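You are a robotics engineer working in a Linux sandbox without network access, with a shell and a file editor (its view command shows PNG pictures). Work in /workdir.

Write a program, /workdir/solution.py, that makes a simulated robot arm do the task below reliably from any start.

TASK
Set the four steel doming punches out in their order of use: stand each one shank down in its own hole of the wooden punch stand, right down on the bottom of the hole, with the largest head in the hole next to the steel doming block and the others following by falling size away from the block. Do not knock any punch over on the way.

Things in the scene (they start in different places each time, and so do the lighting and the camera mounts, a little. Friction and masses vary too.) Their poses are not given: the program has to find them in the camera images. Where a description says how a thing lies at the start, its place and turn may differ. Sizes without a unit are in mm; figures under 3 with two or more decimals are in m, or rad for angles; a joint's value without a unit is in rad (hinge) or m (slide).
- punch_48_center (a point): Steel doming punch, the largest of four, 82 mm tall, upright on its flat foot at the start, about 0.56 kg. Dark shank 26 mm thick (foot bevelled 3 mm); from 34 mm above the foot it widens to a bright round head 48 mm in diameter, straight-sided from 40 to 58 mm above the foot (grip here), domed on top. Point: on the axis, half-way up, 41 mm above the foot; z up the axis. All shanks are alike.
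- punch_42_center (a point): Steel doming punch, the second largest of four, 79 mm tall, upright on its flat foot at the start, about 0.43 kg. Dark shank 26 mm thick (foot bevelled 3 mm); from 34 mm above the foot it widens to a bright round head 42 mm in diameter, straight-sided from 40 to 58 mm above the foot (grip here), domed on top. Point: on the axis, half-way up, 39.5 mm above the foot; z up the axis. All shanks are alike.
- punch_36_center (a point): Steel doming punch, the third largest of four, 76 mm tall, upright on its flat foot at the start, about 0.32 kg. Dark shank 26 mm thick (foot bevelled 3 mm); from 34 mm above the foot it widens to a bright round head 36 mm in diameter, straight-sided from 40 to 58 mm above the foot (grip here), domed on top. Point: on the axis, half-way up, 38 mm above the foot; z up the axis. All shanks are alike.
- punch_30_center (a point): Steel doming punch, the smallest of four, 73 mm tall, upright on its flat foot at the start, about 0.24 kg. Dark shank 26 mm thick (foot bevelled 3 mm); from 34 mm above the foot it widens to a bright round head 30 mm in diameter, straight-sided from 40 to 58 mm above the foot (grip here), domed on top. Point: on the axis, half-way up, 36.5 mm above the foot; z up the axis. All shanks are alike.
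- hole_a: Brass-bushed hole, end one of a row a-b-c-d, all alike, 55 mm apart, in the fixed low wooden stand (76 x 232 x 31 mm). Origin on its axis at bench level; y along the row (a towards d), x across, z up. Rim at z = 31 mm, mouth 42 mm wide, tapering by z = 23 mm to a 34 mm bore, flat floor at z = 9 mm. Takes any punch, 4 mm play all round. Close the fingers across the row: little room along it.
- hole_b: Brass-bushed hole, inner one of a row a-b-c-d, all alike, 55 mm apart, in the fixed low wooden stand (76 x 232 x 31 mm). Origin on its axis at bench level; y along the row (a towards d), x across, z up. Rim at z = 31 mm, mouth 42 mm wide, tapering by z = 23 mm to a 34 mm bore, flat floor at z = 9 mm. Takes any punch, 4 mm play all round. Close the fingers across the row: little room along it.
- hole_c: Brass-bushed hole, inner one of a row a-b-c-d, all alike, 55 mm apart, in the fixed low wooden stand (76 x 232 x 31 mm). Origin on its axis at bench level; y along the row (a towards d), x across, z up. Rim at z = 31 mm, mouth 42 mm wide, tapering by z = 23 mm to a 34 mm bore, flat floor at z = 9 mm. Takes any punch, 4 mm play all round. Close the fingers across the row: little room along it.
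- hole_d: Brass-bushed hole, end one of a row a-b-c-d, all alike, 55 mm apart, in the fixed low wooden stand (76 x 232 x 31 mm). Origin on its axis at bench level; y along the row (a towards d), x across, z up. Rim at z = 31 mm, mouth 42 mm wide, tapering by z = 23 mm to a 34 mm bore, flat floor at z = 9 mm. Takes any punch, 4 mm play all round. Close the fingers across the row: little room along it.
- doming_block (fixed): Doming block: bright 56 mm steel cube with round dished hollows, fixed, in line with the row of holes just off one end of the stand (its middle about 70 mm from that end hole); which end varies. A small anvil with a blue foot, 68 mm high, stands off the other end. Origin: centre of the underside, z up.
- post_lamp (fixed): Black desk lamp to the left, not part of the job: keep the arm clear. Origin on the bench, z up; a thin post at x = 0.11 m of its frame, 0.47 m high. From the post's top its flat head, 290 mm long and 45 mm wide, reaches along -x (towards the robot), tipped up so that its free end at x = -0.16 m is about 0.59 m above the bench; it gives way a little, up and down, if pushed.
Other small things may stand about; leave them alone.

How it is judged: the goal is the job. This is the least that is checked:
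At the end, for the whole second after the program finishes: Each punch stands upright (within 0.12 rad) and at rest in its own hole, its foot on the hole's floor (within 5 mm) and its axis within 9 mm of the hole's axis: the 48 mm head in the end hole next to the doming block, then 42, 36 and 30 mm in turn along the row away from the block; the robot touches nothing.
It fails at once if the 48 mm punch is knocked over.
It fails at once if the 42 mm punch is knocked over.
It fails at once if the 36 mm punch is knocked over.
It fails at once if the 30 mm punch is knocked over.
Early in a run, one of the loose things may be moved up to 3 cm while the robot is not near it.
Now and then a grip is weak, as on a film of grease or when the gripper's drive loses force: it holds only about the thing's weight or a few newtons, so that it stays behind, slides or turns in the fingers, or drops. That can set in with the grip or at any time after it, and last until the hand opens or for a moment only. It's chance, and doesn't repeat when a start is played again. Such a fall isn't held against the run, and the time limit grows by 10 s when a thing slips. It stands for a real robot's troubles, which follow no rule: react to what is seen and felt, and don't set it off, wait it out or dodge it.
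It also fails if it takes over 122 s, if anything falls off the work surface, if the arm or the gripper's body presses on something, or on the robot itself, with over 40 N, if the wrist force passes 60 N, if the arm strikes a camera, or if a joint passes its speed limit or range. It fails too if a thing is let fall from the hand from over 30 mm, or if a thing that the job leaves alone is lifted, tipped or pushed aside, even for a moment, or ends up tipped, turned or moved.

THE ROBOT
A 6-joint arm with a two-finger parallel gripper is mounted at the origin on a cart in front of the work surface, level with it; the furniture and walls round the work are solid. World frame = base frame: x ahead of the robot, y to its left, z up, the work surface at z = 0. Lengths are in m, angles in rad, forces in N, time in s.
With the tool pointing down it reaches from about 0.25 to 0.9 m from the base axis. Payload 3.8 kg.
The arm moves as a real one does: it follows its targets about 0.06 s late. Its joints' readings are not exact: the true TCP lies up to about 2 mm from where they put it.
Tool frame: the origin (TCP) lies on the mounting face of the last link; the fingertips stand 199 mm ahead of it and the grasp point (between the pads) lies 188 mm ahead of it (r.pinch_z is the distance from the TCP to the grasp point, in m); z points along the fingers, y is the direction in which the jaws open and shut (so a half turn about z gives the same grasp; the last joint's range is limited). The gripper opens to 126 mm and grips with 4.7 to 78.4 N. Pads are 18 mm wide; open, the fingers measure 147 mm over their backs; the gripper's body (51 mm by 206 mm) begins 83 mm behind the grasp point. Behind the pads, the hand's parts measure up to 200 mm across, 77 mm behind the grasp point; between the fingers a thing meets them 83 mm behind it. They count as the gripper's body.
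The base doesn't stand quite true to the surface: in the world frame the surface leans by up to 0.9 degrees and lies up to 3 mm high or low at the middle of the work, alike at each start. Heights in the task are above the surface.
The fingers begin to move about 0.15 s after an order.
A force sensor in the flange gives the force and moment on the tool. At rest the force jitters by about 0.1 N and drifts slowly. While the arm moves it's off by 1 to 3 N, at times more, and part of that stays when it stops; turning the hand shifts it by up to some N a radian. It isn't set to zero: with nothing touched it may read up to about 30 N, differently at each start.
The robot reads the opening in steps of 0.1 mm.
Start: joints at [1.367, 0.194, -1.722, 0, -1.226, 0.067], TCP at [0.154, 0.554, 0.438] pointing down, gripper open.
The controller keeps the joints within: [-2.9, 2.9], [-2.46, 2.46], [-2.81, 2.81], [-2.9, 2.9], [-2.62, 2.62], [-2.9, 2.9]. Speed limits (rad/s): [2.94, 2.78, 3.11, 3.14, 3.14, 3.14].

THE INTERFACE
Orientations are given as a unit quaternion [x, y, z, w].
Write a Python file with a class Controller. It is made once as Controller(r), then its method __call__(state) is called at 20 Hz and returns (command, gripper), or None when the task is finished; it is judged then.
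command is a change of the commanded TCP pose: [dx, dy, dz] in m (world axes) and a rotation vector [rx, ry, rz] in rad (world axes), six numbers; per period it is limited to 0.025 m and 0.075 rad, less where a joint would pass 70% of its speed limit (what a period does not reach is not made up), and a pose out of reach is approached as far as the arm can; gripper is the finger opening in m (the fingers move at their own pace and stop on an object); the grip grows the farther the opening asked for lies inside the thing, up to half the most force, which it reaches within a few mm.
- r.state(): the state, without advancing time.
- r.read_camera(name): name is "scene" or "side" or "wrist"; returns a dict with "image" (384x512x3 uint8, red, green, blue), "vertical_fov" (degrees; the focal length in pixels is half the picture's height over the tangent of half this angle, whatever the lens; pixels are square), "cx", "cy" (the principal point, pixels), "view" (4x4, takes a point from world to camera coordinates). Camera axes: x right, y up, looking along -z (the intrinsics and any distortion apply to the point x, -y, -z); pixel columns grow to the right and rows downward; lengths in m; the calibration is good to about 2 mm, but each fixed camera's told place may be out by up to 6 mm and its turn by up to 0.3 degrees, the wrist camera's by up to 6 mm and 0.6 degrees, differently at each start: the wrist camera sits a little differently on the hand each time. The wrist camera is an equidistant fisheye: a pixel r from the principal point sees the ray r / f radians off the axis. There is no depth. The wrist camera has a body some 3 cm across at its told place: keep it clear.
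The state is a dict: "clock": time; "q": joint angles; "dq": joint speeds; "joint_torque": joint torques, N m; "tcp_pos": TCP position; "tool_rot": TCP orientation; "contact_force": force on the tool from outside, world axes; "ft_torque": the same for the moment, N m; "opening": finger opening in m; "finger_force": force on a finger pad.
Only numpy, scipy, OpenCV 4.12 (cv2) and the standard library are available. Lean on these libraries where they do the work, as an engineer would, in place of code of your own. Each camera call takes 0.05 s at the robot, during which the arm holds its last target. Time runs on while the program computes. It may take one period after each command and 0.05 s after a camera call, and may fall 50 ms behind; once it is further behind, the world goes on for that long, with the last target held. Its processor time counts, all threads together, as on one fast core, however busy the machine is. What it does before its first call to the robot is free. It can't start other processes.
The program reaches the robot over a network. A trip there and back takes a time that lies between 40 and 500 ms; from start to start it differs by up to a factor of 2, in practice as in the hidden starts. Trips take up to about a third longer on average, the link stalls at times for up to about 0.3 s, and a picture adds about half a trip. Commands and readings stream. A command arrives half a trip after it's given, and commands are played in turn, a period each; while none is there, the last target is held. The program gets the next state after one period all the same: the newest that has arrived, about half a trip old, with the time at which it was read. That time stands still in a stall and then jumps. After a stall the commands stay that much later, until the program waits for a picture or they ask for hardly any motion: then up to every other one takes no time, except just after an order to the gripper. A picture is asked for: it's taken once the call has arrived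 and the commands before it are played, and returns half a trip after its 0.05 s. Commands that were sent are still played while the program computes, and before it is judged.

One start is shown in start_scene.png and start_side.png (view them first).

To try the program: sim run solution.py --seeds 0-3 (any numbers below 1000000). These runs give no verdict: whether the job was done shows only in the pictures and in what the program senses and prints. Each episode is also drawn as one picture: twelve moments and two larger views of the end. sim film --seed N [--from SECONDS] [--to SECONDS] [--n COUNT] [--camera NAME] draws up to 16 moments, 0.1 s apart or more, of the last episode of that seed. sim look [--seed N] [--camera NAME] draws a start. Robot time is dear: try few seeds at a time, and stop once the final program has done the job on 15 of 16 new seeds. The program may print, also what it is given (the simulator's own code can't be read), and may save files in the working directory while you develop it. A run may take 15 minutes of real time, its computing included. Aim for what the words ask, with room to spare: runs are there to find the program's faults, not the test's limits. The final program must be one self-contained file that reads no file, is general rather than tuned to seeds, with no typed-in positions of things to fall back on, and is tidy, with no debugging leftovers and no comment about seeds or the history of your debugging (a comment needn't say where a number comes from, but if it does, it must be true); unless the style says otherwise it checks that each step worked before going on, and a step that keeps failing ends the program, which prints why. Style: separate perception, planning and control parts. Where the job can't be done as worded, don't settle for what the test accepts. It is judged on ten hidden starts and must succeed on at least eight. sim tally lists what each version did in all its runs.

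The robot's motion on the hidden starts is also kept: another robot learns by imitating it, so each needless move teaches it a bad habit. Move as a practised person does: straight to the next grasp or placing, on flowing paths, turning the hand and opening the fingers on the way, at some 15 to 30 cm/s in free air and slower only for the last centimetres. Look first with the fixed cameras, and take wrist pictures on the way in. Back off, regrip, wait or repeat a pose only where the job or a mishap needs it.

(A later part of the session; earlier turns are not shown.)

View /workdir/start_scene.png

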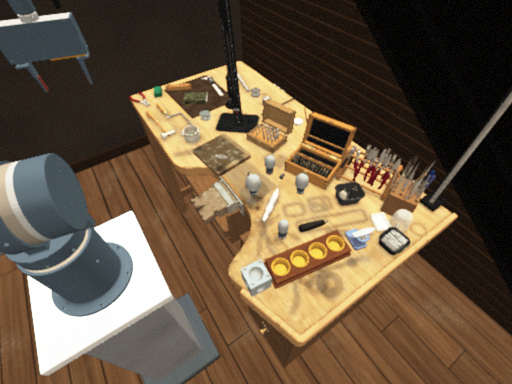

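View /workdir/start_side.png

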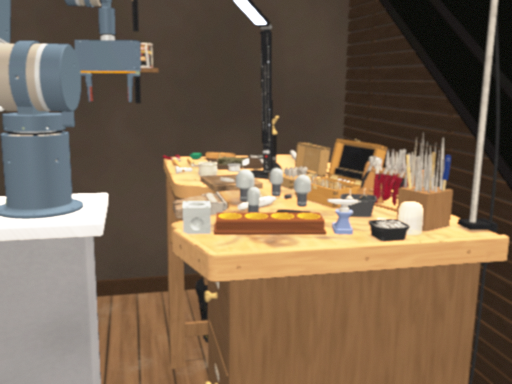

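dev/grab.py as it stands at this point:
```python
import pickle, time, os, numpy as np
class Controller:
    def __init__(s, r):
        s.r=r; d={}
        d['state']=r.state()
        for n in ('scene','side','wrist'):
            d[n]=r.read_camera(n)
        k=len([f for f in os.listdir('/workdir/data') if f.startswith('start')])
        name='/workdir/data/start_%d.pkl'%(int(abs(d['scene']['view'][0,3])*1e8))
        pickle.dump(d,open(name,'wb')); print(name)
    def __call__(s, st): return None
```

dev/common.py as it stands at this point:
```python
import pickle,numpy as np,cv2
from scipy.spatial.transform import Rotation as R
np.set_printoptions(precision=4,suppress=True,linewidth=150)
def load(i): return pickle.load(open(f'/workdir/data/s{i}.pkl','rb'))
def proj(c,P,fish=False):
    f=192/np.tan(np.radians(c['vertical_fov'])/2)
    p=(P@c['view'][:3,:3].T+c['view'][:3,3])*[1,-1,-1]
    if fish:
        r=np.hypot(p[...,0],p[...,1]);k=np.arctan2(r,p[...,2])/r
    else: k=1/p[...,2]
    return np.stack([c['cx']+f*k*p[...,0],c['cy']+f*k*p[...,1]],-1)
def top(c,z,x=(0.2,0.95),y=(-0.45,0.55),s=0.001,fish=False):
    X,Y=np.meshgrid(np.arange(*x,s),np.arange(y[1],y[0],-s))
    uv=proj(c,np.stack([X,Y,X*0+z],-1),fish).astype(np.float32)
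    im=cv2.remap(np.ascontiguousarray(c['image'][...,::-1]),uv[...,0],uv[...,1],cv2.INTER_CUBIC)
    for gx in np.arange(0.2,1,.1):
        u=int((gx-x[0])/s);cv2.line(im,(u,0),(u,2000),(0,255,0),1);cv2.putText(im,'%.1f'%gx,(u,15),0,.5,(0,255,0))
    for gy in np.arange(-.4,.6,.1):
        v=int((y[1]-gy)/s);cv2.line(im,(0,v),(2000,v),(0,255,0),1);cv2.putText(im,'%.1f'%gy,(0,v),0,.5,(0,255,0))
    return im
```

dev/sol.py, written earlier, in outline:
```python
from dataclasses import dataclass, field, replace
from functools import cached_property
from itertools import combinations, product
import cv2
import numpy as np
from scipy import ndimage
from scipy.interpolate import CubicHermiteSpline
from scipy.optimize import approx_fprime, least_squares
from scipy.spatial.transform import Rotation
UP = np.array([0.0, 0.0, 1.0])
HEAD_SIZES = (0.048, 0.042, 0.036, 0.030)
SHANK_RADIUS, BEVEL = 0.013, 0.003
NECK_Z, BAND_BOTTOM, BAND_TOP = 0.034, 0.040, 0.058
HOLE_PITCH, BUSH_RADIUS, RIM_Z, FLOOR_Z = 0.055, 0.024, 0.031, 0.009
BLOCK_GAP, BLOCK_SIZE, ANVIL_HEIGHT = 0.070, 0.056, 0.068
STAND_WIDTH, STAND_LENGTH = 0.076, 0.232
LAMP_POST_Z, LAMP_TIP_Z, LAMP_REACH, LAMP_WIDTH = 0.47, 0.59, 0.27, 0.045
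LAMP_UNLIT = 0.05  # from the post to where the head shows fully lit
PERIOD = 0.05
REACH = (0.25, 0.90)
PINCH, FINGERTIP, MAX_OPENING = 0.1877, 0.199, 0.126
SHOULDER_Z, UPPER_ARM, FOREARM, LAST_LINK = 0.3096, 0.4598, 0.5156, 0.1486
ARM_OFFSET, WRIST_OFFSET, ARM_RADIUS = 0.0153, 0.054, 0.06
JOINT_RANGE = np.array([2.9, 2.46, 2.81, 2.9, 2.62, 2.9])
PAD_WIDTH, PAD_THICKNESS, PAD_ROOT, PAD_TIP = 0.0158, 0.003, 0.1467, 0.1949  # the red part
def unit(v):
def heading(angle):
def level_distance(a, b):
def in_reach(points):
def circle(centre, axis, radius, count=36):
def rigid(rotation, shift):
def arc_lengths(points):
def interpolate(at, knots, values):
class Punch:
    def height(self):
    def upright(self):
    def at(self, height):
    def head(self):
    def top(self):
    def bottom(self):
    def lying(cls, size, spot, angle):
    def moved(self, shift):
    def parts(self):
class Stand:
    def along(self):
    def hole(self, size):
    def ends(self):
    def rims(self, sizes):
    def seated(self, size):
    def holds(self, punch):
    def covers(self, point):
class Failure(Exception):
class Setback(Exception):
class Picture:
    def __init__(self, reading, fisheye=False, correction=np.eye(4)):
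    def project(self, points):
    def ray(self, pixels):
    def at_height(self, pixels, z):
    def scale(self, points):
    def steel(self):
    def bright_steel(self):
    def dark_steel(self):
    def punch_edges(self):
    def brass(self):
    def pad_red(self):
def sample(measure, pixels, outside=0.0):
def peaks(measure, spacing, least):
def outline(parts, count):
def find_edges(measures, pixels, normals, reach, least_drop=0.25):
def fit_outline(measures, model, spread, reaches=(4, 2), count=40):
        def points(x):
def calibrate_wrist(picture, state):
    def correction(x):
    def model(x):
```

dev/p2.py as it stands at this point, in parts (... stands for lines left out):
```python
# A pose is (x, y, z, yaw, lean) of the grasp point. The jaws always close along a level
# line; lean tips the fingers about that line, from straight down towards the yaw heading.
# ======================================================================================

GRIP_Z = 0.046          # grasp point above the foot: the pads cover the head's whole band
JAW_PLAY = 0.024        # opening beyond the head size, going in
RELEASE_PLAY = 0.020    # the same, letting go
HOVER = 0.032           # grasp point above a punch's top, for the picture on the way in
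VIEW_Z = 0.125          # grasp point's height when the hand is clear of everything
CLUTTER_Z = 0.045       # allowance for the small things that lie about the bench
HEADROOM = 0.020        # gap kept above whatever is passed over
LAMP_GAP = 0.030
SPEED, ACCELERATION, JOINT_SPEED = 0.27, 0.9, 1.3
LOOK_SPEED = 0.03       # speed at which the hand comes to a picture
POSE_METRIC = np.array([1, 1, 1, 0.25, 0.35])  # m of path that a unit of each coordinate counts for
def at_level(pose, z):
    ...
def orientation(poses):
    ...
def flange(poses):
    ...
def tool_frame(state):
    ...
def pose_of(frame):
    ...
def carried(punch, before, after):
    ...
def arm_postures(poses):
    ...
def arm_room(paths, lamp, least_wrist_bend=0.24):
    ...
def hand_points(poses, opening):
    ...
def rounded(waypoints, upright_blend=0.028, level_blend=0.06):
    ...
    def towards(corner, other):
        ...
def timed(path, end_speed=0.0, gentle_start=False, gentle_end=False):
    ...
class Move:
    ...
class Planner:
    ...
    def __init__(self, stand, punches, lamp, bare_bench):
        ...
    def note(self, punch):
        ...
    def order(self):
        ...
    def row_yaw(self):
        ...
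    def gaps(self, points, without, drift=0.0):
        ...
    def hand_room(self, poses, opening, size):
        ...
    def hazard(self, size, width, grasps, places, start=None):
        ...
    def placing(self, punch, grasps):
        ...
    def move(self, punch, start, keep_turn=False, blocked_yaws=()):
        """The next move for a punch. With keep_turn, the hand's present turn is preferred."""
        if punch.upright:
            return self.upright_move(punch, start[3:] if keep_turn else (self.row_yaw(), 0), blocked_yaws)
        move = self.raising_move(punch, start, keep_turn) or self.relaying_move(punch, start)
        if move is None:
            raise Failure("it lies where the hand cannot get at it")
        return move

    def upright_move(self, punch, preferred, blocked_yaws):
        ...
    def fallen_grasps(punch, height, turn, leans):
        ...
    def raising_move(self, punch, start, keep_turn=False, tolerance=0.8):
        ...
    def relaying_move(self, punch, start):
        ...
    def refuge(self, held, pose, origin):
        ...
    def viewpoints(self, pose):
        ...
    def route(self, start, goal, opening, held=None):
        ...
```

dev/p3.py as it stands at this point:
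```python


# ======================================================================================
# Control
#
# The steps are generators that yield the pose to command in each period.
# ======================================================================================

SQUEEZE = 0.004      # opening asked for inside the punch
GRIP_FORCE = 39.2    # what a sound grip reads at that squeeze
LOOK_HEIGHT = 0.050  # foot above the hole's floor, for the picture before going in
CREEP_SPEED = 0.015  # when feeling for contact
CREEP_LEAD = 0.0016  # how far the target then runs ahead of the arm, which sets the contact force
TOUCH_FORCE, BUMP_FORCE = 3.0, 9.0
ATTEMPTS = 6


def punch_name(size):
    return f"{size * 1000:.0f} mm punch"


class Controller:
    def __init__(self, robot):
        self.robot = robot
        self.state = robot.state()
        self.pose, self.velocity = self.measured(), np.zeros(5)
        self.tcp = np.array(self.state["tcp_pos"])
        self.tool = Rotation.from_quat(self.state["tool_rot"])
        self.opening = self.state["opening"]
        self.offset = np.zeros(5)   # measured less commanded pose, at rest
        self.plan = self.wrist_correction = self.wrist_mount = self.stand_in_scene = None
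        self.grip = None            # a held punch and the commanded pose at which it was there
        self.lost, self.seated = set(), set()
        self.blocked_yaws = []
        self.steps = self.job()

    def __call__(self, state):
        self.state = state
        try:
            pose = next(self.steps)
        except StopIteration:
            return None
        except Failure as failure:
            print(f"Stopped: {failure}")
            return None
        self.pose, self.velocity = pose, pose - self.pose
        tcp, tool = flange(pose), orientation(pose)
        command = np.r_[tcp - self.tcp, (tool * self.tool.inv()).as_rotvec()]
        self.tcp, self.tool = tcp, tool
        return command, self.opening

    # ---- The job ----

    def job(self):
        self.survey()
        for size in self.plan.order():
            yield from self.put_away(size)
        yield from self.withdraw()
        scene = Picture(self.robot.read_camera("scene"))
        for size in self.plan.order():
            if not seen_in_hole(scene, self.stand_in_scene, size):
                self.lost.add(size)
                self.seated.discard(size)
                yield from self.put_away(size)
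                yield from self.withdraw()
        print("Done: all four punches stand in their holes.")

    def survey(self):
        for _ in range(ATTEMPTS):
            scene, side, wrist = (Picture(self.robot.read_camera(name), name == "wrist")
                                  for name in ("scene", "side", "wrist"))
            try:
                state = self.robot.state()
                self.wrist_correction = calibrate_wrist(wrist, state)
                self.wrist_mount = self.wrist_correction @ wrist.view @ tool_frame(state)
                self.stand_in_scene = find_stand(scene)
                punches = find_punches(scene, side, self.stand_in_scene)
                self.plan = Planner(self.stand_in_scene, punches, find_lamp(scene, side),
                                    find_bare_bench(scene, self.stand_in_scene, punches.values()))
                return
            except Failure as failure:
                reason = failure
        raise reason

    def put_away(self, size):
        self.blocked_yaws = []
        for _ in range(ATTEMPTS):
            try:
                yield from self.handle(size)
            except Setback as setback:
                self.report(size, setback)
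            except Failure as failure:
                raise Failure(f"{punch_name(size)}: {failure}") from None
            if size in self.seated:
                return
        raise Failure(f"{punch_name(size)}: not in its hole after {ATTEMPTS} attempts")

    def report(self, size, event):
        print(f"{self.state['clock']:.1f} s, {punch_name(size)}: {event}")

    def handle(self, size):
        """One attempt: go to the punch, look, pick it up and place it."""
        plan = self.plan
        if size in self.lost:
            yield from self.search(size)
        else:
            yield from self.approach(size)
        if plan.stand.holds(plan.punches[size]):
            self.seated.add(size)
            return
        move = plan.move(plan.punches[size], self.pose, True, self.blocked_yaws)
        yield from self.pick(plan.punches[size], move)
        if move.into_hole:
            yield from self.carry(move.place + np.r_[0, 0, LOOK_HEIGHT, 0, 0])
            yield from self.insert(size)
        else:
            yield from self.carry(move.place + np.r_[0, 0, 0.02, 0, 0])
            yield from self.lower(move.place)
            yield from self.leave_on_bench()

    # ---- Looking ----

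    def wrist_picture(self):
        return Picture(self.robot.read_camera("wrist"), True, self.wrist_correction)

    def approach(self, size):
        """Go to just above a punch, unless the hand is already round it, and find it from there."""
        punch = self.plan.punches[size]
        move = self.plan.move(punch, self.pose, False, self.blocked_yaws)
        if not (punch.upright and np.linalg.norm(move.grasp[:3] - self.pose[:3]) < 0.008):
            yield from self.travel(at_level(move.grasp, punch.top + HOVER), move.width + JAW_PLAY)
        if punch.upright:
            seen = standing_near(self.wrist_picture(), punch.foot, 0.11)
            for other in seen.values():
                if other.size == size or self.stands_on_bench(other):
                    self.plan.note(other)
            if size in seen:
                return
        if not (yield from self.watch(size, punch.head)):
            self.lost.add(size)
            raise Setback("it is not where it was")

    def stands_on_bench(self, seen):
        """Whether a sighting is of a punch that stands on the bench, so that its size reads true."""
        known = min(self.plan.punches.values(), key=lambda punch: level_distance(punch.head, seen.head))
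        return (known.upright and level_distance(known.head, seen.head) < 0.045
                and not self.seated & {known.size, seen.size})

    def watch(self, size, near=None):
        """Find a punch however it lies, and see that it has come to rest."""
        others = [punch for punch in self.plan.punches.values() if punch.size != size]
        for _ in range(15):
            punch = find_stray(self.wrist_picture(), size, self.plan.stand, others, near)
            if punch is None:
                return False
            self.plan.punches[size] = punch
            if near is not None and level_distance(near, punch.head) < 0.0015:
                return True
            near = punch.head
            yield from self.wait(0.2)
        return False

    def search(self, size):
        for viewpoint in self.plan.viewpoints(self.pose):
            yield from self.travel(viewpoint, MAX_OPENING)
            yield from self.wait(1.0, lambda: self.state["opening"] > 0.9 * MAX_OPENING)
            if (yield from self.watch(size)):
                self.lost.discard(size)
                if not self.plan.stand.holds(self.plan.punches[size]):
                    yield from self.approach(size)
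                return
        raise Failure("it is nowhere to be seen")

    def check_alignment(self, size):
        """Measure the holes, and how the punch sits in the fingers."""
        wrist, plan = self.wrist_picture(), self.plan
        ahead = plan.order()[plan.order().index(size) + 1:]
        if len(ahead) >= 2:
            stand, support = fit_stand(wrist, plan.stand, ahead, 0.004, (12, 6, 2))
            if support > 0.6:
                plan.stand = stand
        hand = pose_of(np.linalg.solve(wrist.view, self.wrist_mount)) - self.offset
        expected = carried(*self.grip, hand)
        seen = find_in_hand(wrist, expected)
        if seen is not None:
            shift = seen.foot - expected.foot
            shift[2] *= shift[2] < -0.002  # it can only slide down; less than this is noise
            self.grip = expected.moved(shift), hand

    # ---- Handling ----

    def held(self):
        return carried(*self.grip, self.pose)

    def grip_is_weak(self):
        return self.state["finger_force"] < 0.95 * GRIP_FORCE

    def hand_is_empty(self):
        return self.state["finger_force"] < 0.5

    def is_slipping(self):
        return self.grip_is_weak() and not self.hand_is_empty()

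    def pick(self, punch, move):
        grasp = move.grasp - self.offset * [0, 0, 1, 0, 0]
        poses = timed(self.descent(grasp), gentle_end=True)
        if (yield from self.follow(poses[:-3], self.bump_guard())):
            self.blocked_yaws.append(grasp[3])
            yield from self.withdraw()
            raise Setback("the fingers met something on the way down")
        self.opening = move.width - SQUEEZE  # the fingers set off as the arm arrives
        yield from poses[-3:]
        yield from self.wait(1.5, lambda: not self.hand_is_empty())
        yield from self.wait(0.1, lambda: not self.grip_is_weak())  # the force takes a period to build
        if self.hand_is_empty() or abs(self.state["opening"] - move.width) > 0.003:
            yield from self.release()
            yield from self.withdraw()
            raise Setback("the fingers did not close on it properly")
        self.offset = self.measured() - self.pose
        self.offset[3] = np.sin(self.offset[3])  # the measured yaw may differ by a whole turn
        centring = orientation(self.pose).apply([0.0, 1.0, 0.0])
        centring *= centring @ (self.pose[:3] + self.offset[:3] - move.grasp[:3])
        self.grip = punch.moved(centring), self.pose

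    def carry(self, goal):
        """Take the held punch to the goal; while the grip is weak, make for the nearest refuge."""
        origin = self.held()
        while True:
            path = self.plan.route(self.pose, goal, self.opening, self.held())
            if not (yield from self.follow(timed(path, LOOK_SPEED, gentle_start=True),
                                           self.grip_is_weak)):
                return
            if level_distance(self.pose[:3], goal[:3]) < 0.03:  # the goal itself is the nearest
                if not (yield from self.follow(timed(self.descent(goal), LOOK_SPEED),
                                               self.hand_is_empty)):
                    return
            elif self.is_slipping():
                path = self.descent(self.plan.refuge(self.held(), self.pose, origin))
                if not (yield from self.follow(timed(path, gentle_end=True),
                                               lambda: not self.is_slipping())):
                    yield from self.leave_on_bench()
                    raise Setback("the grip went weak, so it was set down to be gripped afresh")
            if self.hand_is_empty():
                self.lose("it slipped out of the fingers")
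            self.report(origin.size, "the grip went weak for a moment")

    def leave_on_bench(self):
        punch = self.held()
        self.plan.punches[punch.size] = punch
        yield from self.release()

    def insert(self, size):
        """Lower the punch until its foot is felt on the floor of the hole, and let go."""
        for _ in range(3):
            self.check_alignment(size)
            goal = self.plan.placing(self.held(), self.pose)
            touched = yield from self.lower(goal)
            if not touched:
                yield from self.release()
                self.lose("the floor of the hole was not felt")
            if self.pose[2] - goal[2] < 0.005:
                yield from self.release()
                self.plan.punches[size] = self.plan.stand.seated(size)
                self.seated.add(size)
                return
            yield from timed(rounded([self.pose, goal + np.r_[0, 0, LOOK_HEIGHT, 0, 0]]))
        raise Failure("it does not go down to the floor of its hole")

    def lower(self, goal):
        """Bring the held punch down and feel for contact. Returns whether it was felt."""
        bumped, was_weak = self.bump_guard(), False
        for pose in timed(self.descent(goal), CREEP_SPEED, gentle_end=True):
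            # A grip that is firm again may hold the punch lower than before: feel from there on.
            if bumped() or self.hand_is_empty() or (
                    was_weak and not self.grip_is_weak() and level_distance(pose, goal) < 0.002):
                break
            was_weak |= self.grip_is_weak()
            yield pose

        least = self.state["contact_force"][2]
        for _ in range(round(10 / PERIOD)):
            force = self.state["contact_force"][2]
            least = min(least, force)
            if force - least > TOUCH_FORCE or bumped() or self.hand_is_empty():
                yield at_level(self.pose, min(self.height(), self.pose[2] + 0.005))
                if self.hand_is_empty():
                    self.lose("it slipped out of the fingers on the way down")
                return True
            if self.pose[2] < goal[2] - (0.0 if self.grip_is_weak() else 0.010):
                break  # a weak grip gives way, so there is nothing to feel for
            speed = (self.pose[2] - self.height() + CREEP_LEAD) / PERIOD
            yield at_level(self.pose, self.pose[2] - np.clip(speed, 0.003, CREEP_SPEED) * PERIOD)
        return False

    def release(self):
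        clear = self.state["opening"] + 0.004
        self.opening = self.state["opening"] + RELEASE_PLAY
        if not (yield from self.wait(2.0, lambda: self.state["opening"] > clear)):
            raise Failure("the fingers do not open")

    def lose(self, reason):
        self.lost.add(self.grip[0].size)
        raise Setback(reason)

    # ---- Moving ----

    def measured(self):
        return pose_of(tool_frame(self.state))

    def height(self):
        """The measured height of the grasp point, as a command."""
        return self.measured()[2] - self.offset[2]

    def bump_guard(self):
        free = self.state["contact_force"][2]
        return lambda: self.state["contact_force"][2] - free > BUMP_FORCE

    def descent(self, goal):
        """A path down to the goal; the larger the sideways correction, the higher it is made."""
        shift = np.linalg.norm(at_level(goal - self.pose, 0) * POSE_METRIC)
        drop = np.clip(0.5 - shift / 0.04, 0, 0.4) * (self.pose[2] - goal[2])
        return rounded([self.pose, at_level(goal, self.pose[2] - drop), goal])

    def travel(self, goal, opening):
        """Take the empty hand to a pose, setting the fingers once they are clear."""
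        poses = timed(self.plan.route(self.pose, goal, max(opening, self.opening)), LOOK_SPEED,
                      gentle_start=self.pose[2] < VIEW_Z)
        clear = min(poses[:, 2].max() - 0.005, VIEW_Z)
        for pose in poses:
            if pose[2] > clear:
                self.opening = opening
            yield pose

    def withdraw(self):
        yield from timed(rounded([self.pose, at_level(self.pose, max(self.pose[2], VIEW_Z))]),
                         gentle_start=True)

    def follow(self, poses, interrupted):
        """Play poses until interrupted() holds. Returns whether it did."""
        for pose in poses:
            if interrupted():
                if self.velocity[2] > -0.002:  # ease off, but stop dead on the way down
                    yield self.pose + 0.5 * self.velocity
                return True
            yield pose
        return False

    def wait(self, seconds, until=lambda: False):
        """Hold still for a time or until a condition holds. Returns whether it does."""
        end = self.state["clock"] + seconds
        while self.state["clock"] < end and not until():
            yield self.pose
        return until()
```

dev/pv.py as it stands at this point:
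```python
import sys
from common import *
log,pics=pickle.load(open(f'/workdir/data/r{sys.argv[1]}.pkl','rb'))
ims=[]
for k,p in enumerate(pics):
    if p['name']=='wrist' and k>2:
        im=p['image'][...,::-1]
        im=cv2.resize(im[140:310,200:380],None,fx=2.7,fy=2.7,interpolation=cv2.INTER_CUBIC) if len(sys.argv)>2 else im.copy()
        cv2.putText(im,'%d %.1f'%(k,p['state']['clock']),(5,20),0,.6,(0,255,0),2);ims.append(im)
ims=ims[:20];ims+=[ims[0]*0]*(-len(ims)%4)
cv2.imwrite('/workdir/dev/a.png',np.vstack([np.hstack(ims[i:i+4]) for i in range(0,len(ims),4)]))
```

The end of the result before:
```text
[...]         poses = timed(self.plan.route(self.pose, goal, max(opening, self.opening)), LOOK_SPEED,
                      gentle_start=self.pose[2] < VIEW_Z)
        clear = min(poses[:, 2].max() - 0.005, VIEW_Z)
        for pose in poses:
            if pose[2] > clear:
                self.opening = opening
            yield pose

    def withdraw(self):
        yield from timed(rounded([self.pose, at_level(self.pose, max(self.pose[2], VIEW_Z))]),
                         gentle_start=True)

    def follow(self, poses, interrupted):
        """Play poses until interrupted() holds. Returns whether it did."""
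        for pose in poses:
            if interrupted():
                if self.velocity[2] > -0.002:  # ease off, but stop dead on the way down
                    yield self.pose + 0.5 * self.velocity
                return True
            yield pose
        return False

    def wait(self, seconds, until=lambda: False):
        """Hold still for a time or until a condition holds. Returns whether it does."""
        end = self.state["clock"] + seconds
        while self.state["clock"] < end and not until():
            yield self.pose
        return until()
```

```bash
cd /workdir; python3 - <<'E'
def rep(s,a,b):
    assert a in s,a
    return s.replace(a,b)
s=open('dev/p2.py').read()
s=rep(s,'''            return self.upright_move(punch, start[3:] if keep_turn else (self.row_yaw(), 0), blocked_yaws)
''','''            preferred = start[3:] if keep_turn else (self.row_yaw(), 0)
            return self.upright_move(punch, preferred, blocked_yaws)
''')
s=rep(s,"HOVER = 0.032","HOVER = 0.035")
open('dev/p2.py','w').write(s)
s=open('dev/p3.py').read()
s=rep(s,"3.0, 9.0","4.5, 9.0")
s=rep(s,'''        move = plan.move(plan.punches[size], self.pose, True, self.blocked_yaws)
        yield from self.pick(plan.punches[size], move)
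''','''        move = plan.move(punch, self.pose, True, self.blocked_yaws)
        if not punch.upright and np.abs(move.grasp[3:] - self.pose[3:]).max() > 0.3:
            yield from self.travel(at_level(move.grasp, punch.top + HOVER), move.width + JAW_PLAY)
        yield from self.pick(punch, move)
''')
s=rep(s,'''        if plan.stand.holds(plan.punches[size]):
''','''        punch = plan.punches[size]
        if plan.stand.holds(punch):
''')
open('dev/p3.py','w').write(s)
E
cat dev/p1.py dev/p2.py dev/p3.py > solution.py; wc -l solution.py
cat > dev/ends.py <<'E'
import sys,glob,cv2,os,numpy as np
ims=[]
for s in range(int(sys.argv[1]),int(sys.argv[2])+1):
    im=cv2.imread(max(glob.glob(f'/workdir/pics/film_*_{s}.png'),key=os.path.getmtime))
    a=np.hstack([im[700:1000,0:480],cv2.resize(im[850:1000,790:1040],None,fx=2,fy=2,interpolation=cv2.INTER_CUBIC)]);a=cv2.convertScaleAbs(a,alpha=1.4);cv2.putText(a,str(s),(5,25),0,.9,(0,255,0),2);ims.append(a)
ims+=[ims[0]*0]*(len(ims)%2)
cv2.imwrite('/workdir/dev/a.png',np.vstack([np.hstack(ims[i:i+2]) for i in range(0,len(ims),2)]))
E
sim run solution.py --seeds 100-103 | grep -v drawn; sim run solution.py --seeds 104-107 | grep -v drawn; python3 dev/ends.py 100 107
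```

View /workdir/dev/a.png

```text
1283 solution.py
seed 100: ran (4.42 s, 1.1 s of it while the program computed)
  peaks (forces smoothed over 0.04 s; joint_speed as a share of its limit): {'wrist_N': 0.03, 'joint_speed': 0.0}
  printed:
    Stopped: only 3 of the four punches are to be seen
seed 101: ran (30.67 s, 0.46 s of it while the program computed)
  peaks (forces smoothed over 0.04 s; joint_speed as a share of its limit): {'wrist_N': 21.25, 'joint_speed': 0.35}
  printed:
    Done: all four punches stand in their holes.
seed 102: ran (32.28 s, 0.44 s of it while the program computed)
  peaks (forces smoothed over 0.04 s; joint_speed as a share of its limit): {'wrist_N': 21.61, 'joint_speed': 0.36}
  printed:
    Done: all four punches stand in their holes.
seed 103: ran (29.43 s, 0.49 s of it while the program computed)
  peaks (forces smoothed over 0.04 s; joint_speed as a share of its limit): {'wrist_N': 19.89, 'joint_speed': 0.37}
  printed:
    Done: all four punches stand in their holes.
4 run
seed 104: ran (31.7 s, 0.38 s of it while the program computed)
  peaks (forces smoothed over 0.04 s; joint_speed as a share of its limit): {'wrist_N': 18.67, 'joint_speed': 0.34}
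  printed:
    Done: all four punches stand in their holes.
seed 105: ran (30.34 s, 0.36 s of it while the program computed)
  peaks (forces smoothed over 0.04 s; joint_speed as a share of its limit): {'wrist_N': 21.12, 'joint_speed': 0.19}
  printed:
    18.9 s, 42 mm punch: the grip went weak, so it was set down to be gripped afresh
    Done: all four punches stand in their holes.
seed 106: ran (28.62 s, 0.31 s of it while the program computed)
  peaks (forces smoothed over 0.04 s; joint_speed as a share of its limit): {'wrist_N': 24.47, 'joint_speed': 0.36}
  printed:
    Done: all four punches stand in their holes.
seed 107: ran (28.62 s, 0.4 s of it while the program computed)
  peaks (forces smoothed over 0.04 s; joint_speed as a share of its limit): {'wrist_N': 18.98, 'joint_speed': 0.22}
  printed:
    Done: all four punches stand in their holes.
4 run
Traceback (most recent call last):
  File "/workdir/dev/ends.py", line 4, in <module>
    im=cv2.imread(max(glob.glob(f'/workdir/pics/film_*_{s}.png'),key=os.path.getmtime))
                  ~~~^^^^^^^^^^^^^^^^^^^^^^^^^^^^^^^^^^^^^^^^^^^^^^^^^^^^^^^^^^^^^^^^^
ValueError: max() iterable argument is empty
```

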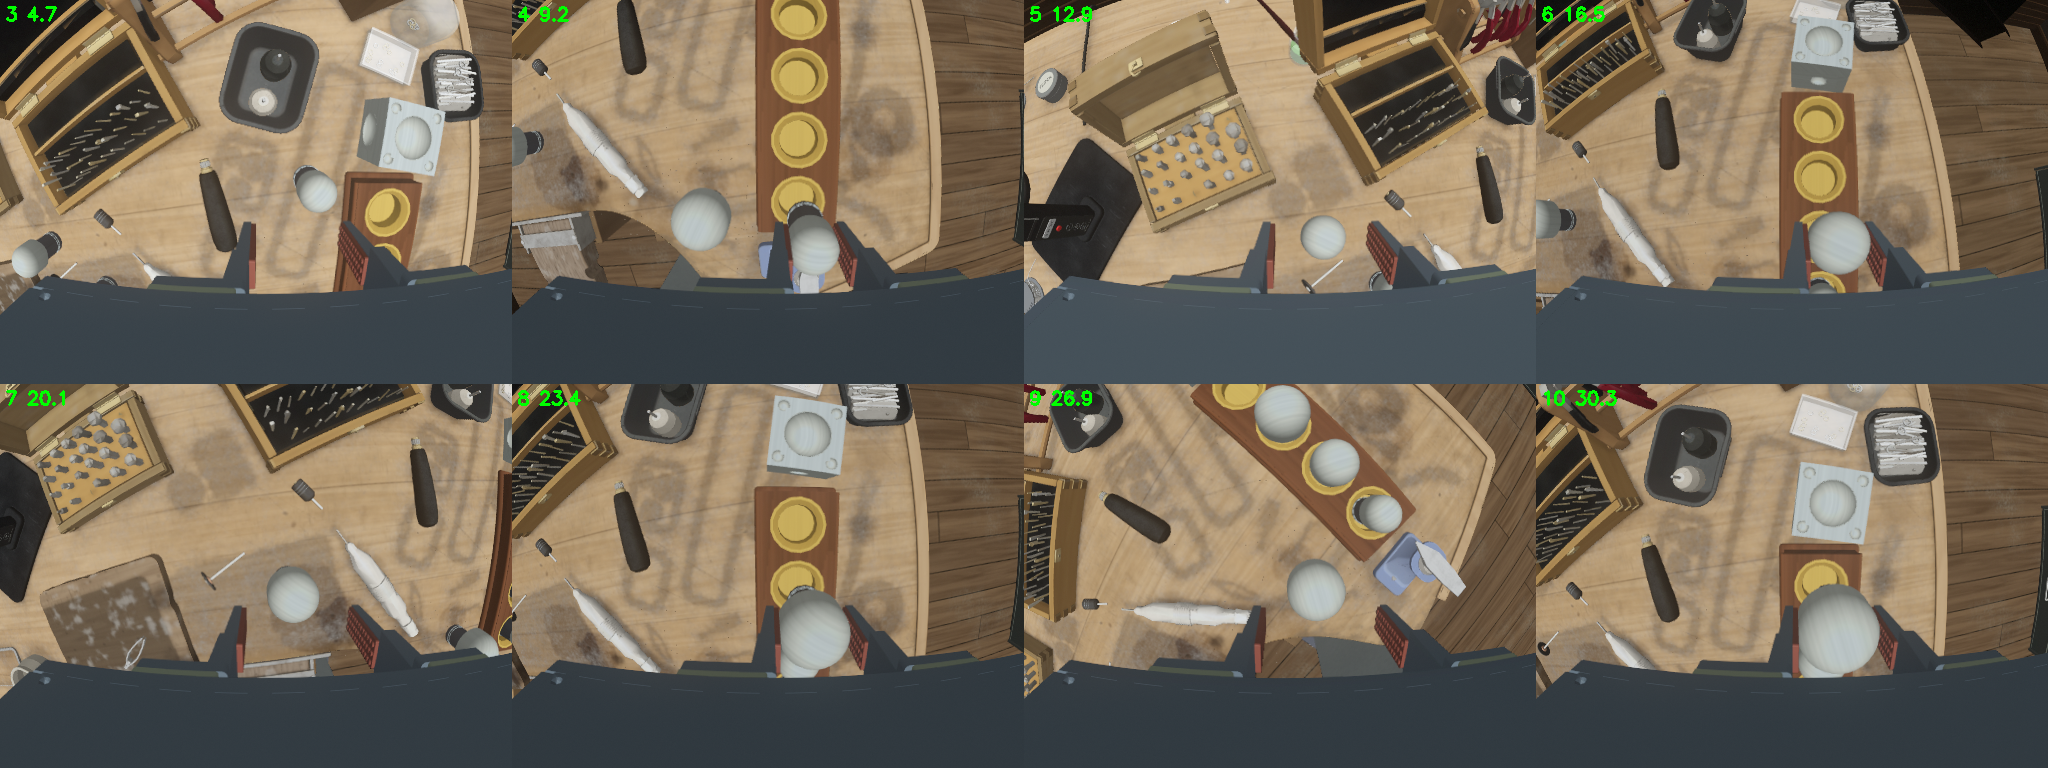

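```bash
cd /workdir; wc -l dev/p?.py; grep -o '^def [a-z_]*' solution.py | sort | uniq -d; (sim run dev/grab.py --seeds 100; sim run dev/grab.py --seeds 41-89) | grep -o '/workdir.*pkl' | (i=40; while read f; do mv $f data/s$i.pkl; i=$((i+1)); done); cp solution.py dev/sol.py
cat > dev/t13.py <<'E'
from common import *
from sol import *
np.set_printoptions(precision=2)
T=[];F=[];bad=[]
for i in range(90):
    d=load(i);scene=Picture(d['scene']);side=Picture(d['side']);stand=find_stand(scene);m=[]
    sf=cv2.dilate(cv2.blur(side.bright_steel,(5,9)),np.ones((7,7)))
    for point in head_candidates(scene, BAND_TOP):
        if min(level_distance(point, end) for end in stand.ends()) > 0.8 * BLOCK_SIZE:
            p,s=best_match(scene,[Punch(size, point - BAND_TOP * UP) for size in HEAD_SIZES])
            if s>0.05:
                q,su=fit_punch(scene,p,size_spread=.01);m.append([i,*q.foot[:2],q.size*1e3,s,su,sample(sf,side.project(q.at(BAND_TOP)[None]))[0],s+su])
    t=[];f=[]
    for r in sorted(m,key=lambda r:-r[7]):
        if all(np.hypot(r[1]-o[1],r[2]-o[2])>.035 for o in f):
            f.append(r);(t if .37<r[1]<.68 and -.25<r[2]<.14 and len(t)<4 and not(r[1]<.44 and r[2]>-.08) else F).append(r)
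    T+=t
    if len(t)<4 or t[-1][7]<1.05 or min(r[6] for r in t)<.8 or np.diff(sorted(r[3] for r in t)).min()<2.5: print(np.array(t));bad.append(i)
T=np.array(T);F=np.array(F);print('T',T[np.argsort(T[:,7])[:6]]);F=F[F[:,6]>.5];print('F',F[np.argsort(-F[:,7])[:8]])
ims=[]
for i in (bad+[40])[:4]:
    d=load(i);s=Picture(d['scene']);ims.append(cv2.resize(np.vstack([d['scene']['image'][120:280,220:380,::-1],np.uint8(np.dstack([s.steel,s.bright_steel,s.dark_steel])[120:280,220:380]*255),d['side']['image'][140:240,200:360,::-1]]),None,fx=3,fy=3))
cv2.imwrite('dev/b.png',np.hstack(ims))
E
python3 dev/t13.py; python3 dev/ends.py 101 107
```

View /workdir/dev/b.png

View /workdir/dev/a.png

```text
  592 dev/p1.py
  335 dev/p2.py
  356 dev/p3.py
   11 dev/pv.py
 1294 total
[[40.    0.47 -0.19 32.74  0.62  1.    0.98  1.62]
 [40.    0.63 -0.12 44.66  0.6   1.    0.99  1.6 ]
 [40.    0.56  0.04 38.55  0.48  1.    0.99  1.48]
 [40.    0.6   0.09 28.4   0.07  0.74  0.97  0.81]]
[[55.    0.52  0.   39.83  0.46  0.96  0.99  1.42]
 [55.    0.56 -0.13 44.08  0.44  0.98  0.99  1.41]
 [55.    0.62 -0.08 31.97  0.46  0.71  0.99  1.17]
 [55.    0.57  0.05 25.61  0.21  0.74  0.99  0.95]]
[[59.    0.47 -0.05 47.76  0.72  1.    1.    1.72]
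 [59.    0.6  -0.17 34.11  0.7   0.96  1.    1.66]
 [59.    0.56  0.05 40.1   0.63  0.9   1.    1.53]
 [59.    0.61  0.1  29.9   0.14  0.68  1.    0.82]]
T [[40.    0.6   0.09 28.4   0.07  0.74  0.97  0.81]
 [59.    0.61  0.1  29.9   0.14  0.68  1.    0.82]
 [55.    0.57  0.05 25.61  0.21  0.74  0.99  0.95]
 [41.    0.64  0.07 33.27  0.3   0.86  1.    1.16]
 [16.    0.62  0.09 45.96  0.41  0.76  1.    1.17]
 [55.    0.62 -0.08 31.97  0.46  0.71  0.99  1.17]]
F [[32.    0.44  0.33 57.97  0.19  0.69  0.91  0.87]
 [78.    0.44  0.33 59.12  0.18  0.69  0.85  0.86]
 [39.    0.41 -0.02 18.01  0.21  0.64  0.56  0.85]
 [73.    0.17 -0.22 33.29  0.35  0.5   1.    0.85]
 [16.    0.7  -0.39 45.26  0.27  0.57  0.53  0.85]
 [72.    0.15 -0.32 29.01  0.33  0.52  1.    0.84]
 [66.    0.16 -0.2  31.53  0.34  0.5   1.    0.84]
 [ 6.    0.71 -0.38 45.28  0.27  0.56  0.54  0.83]]
```

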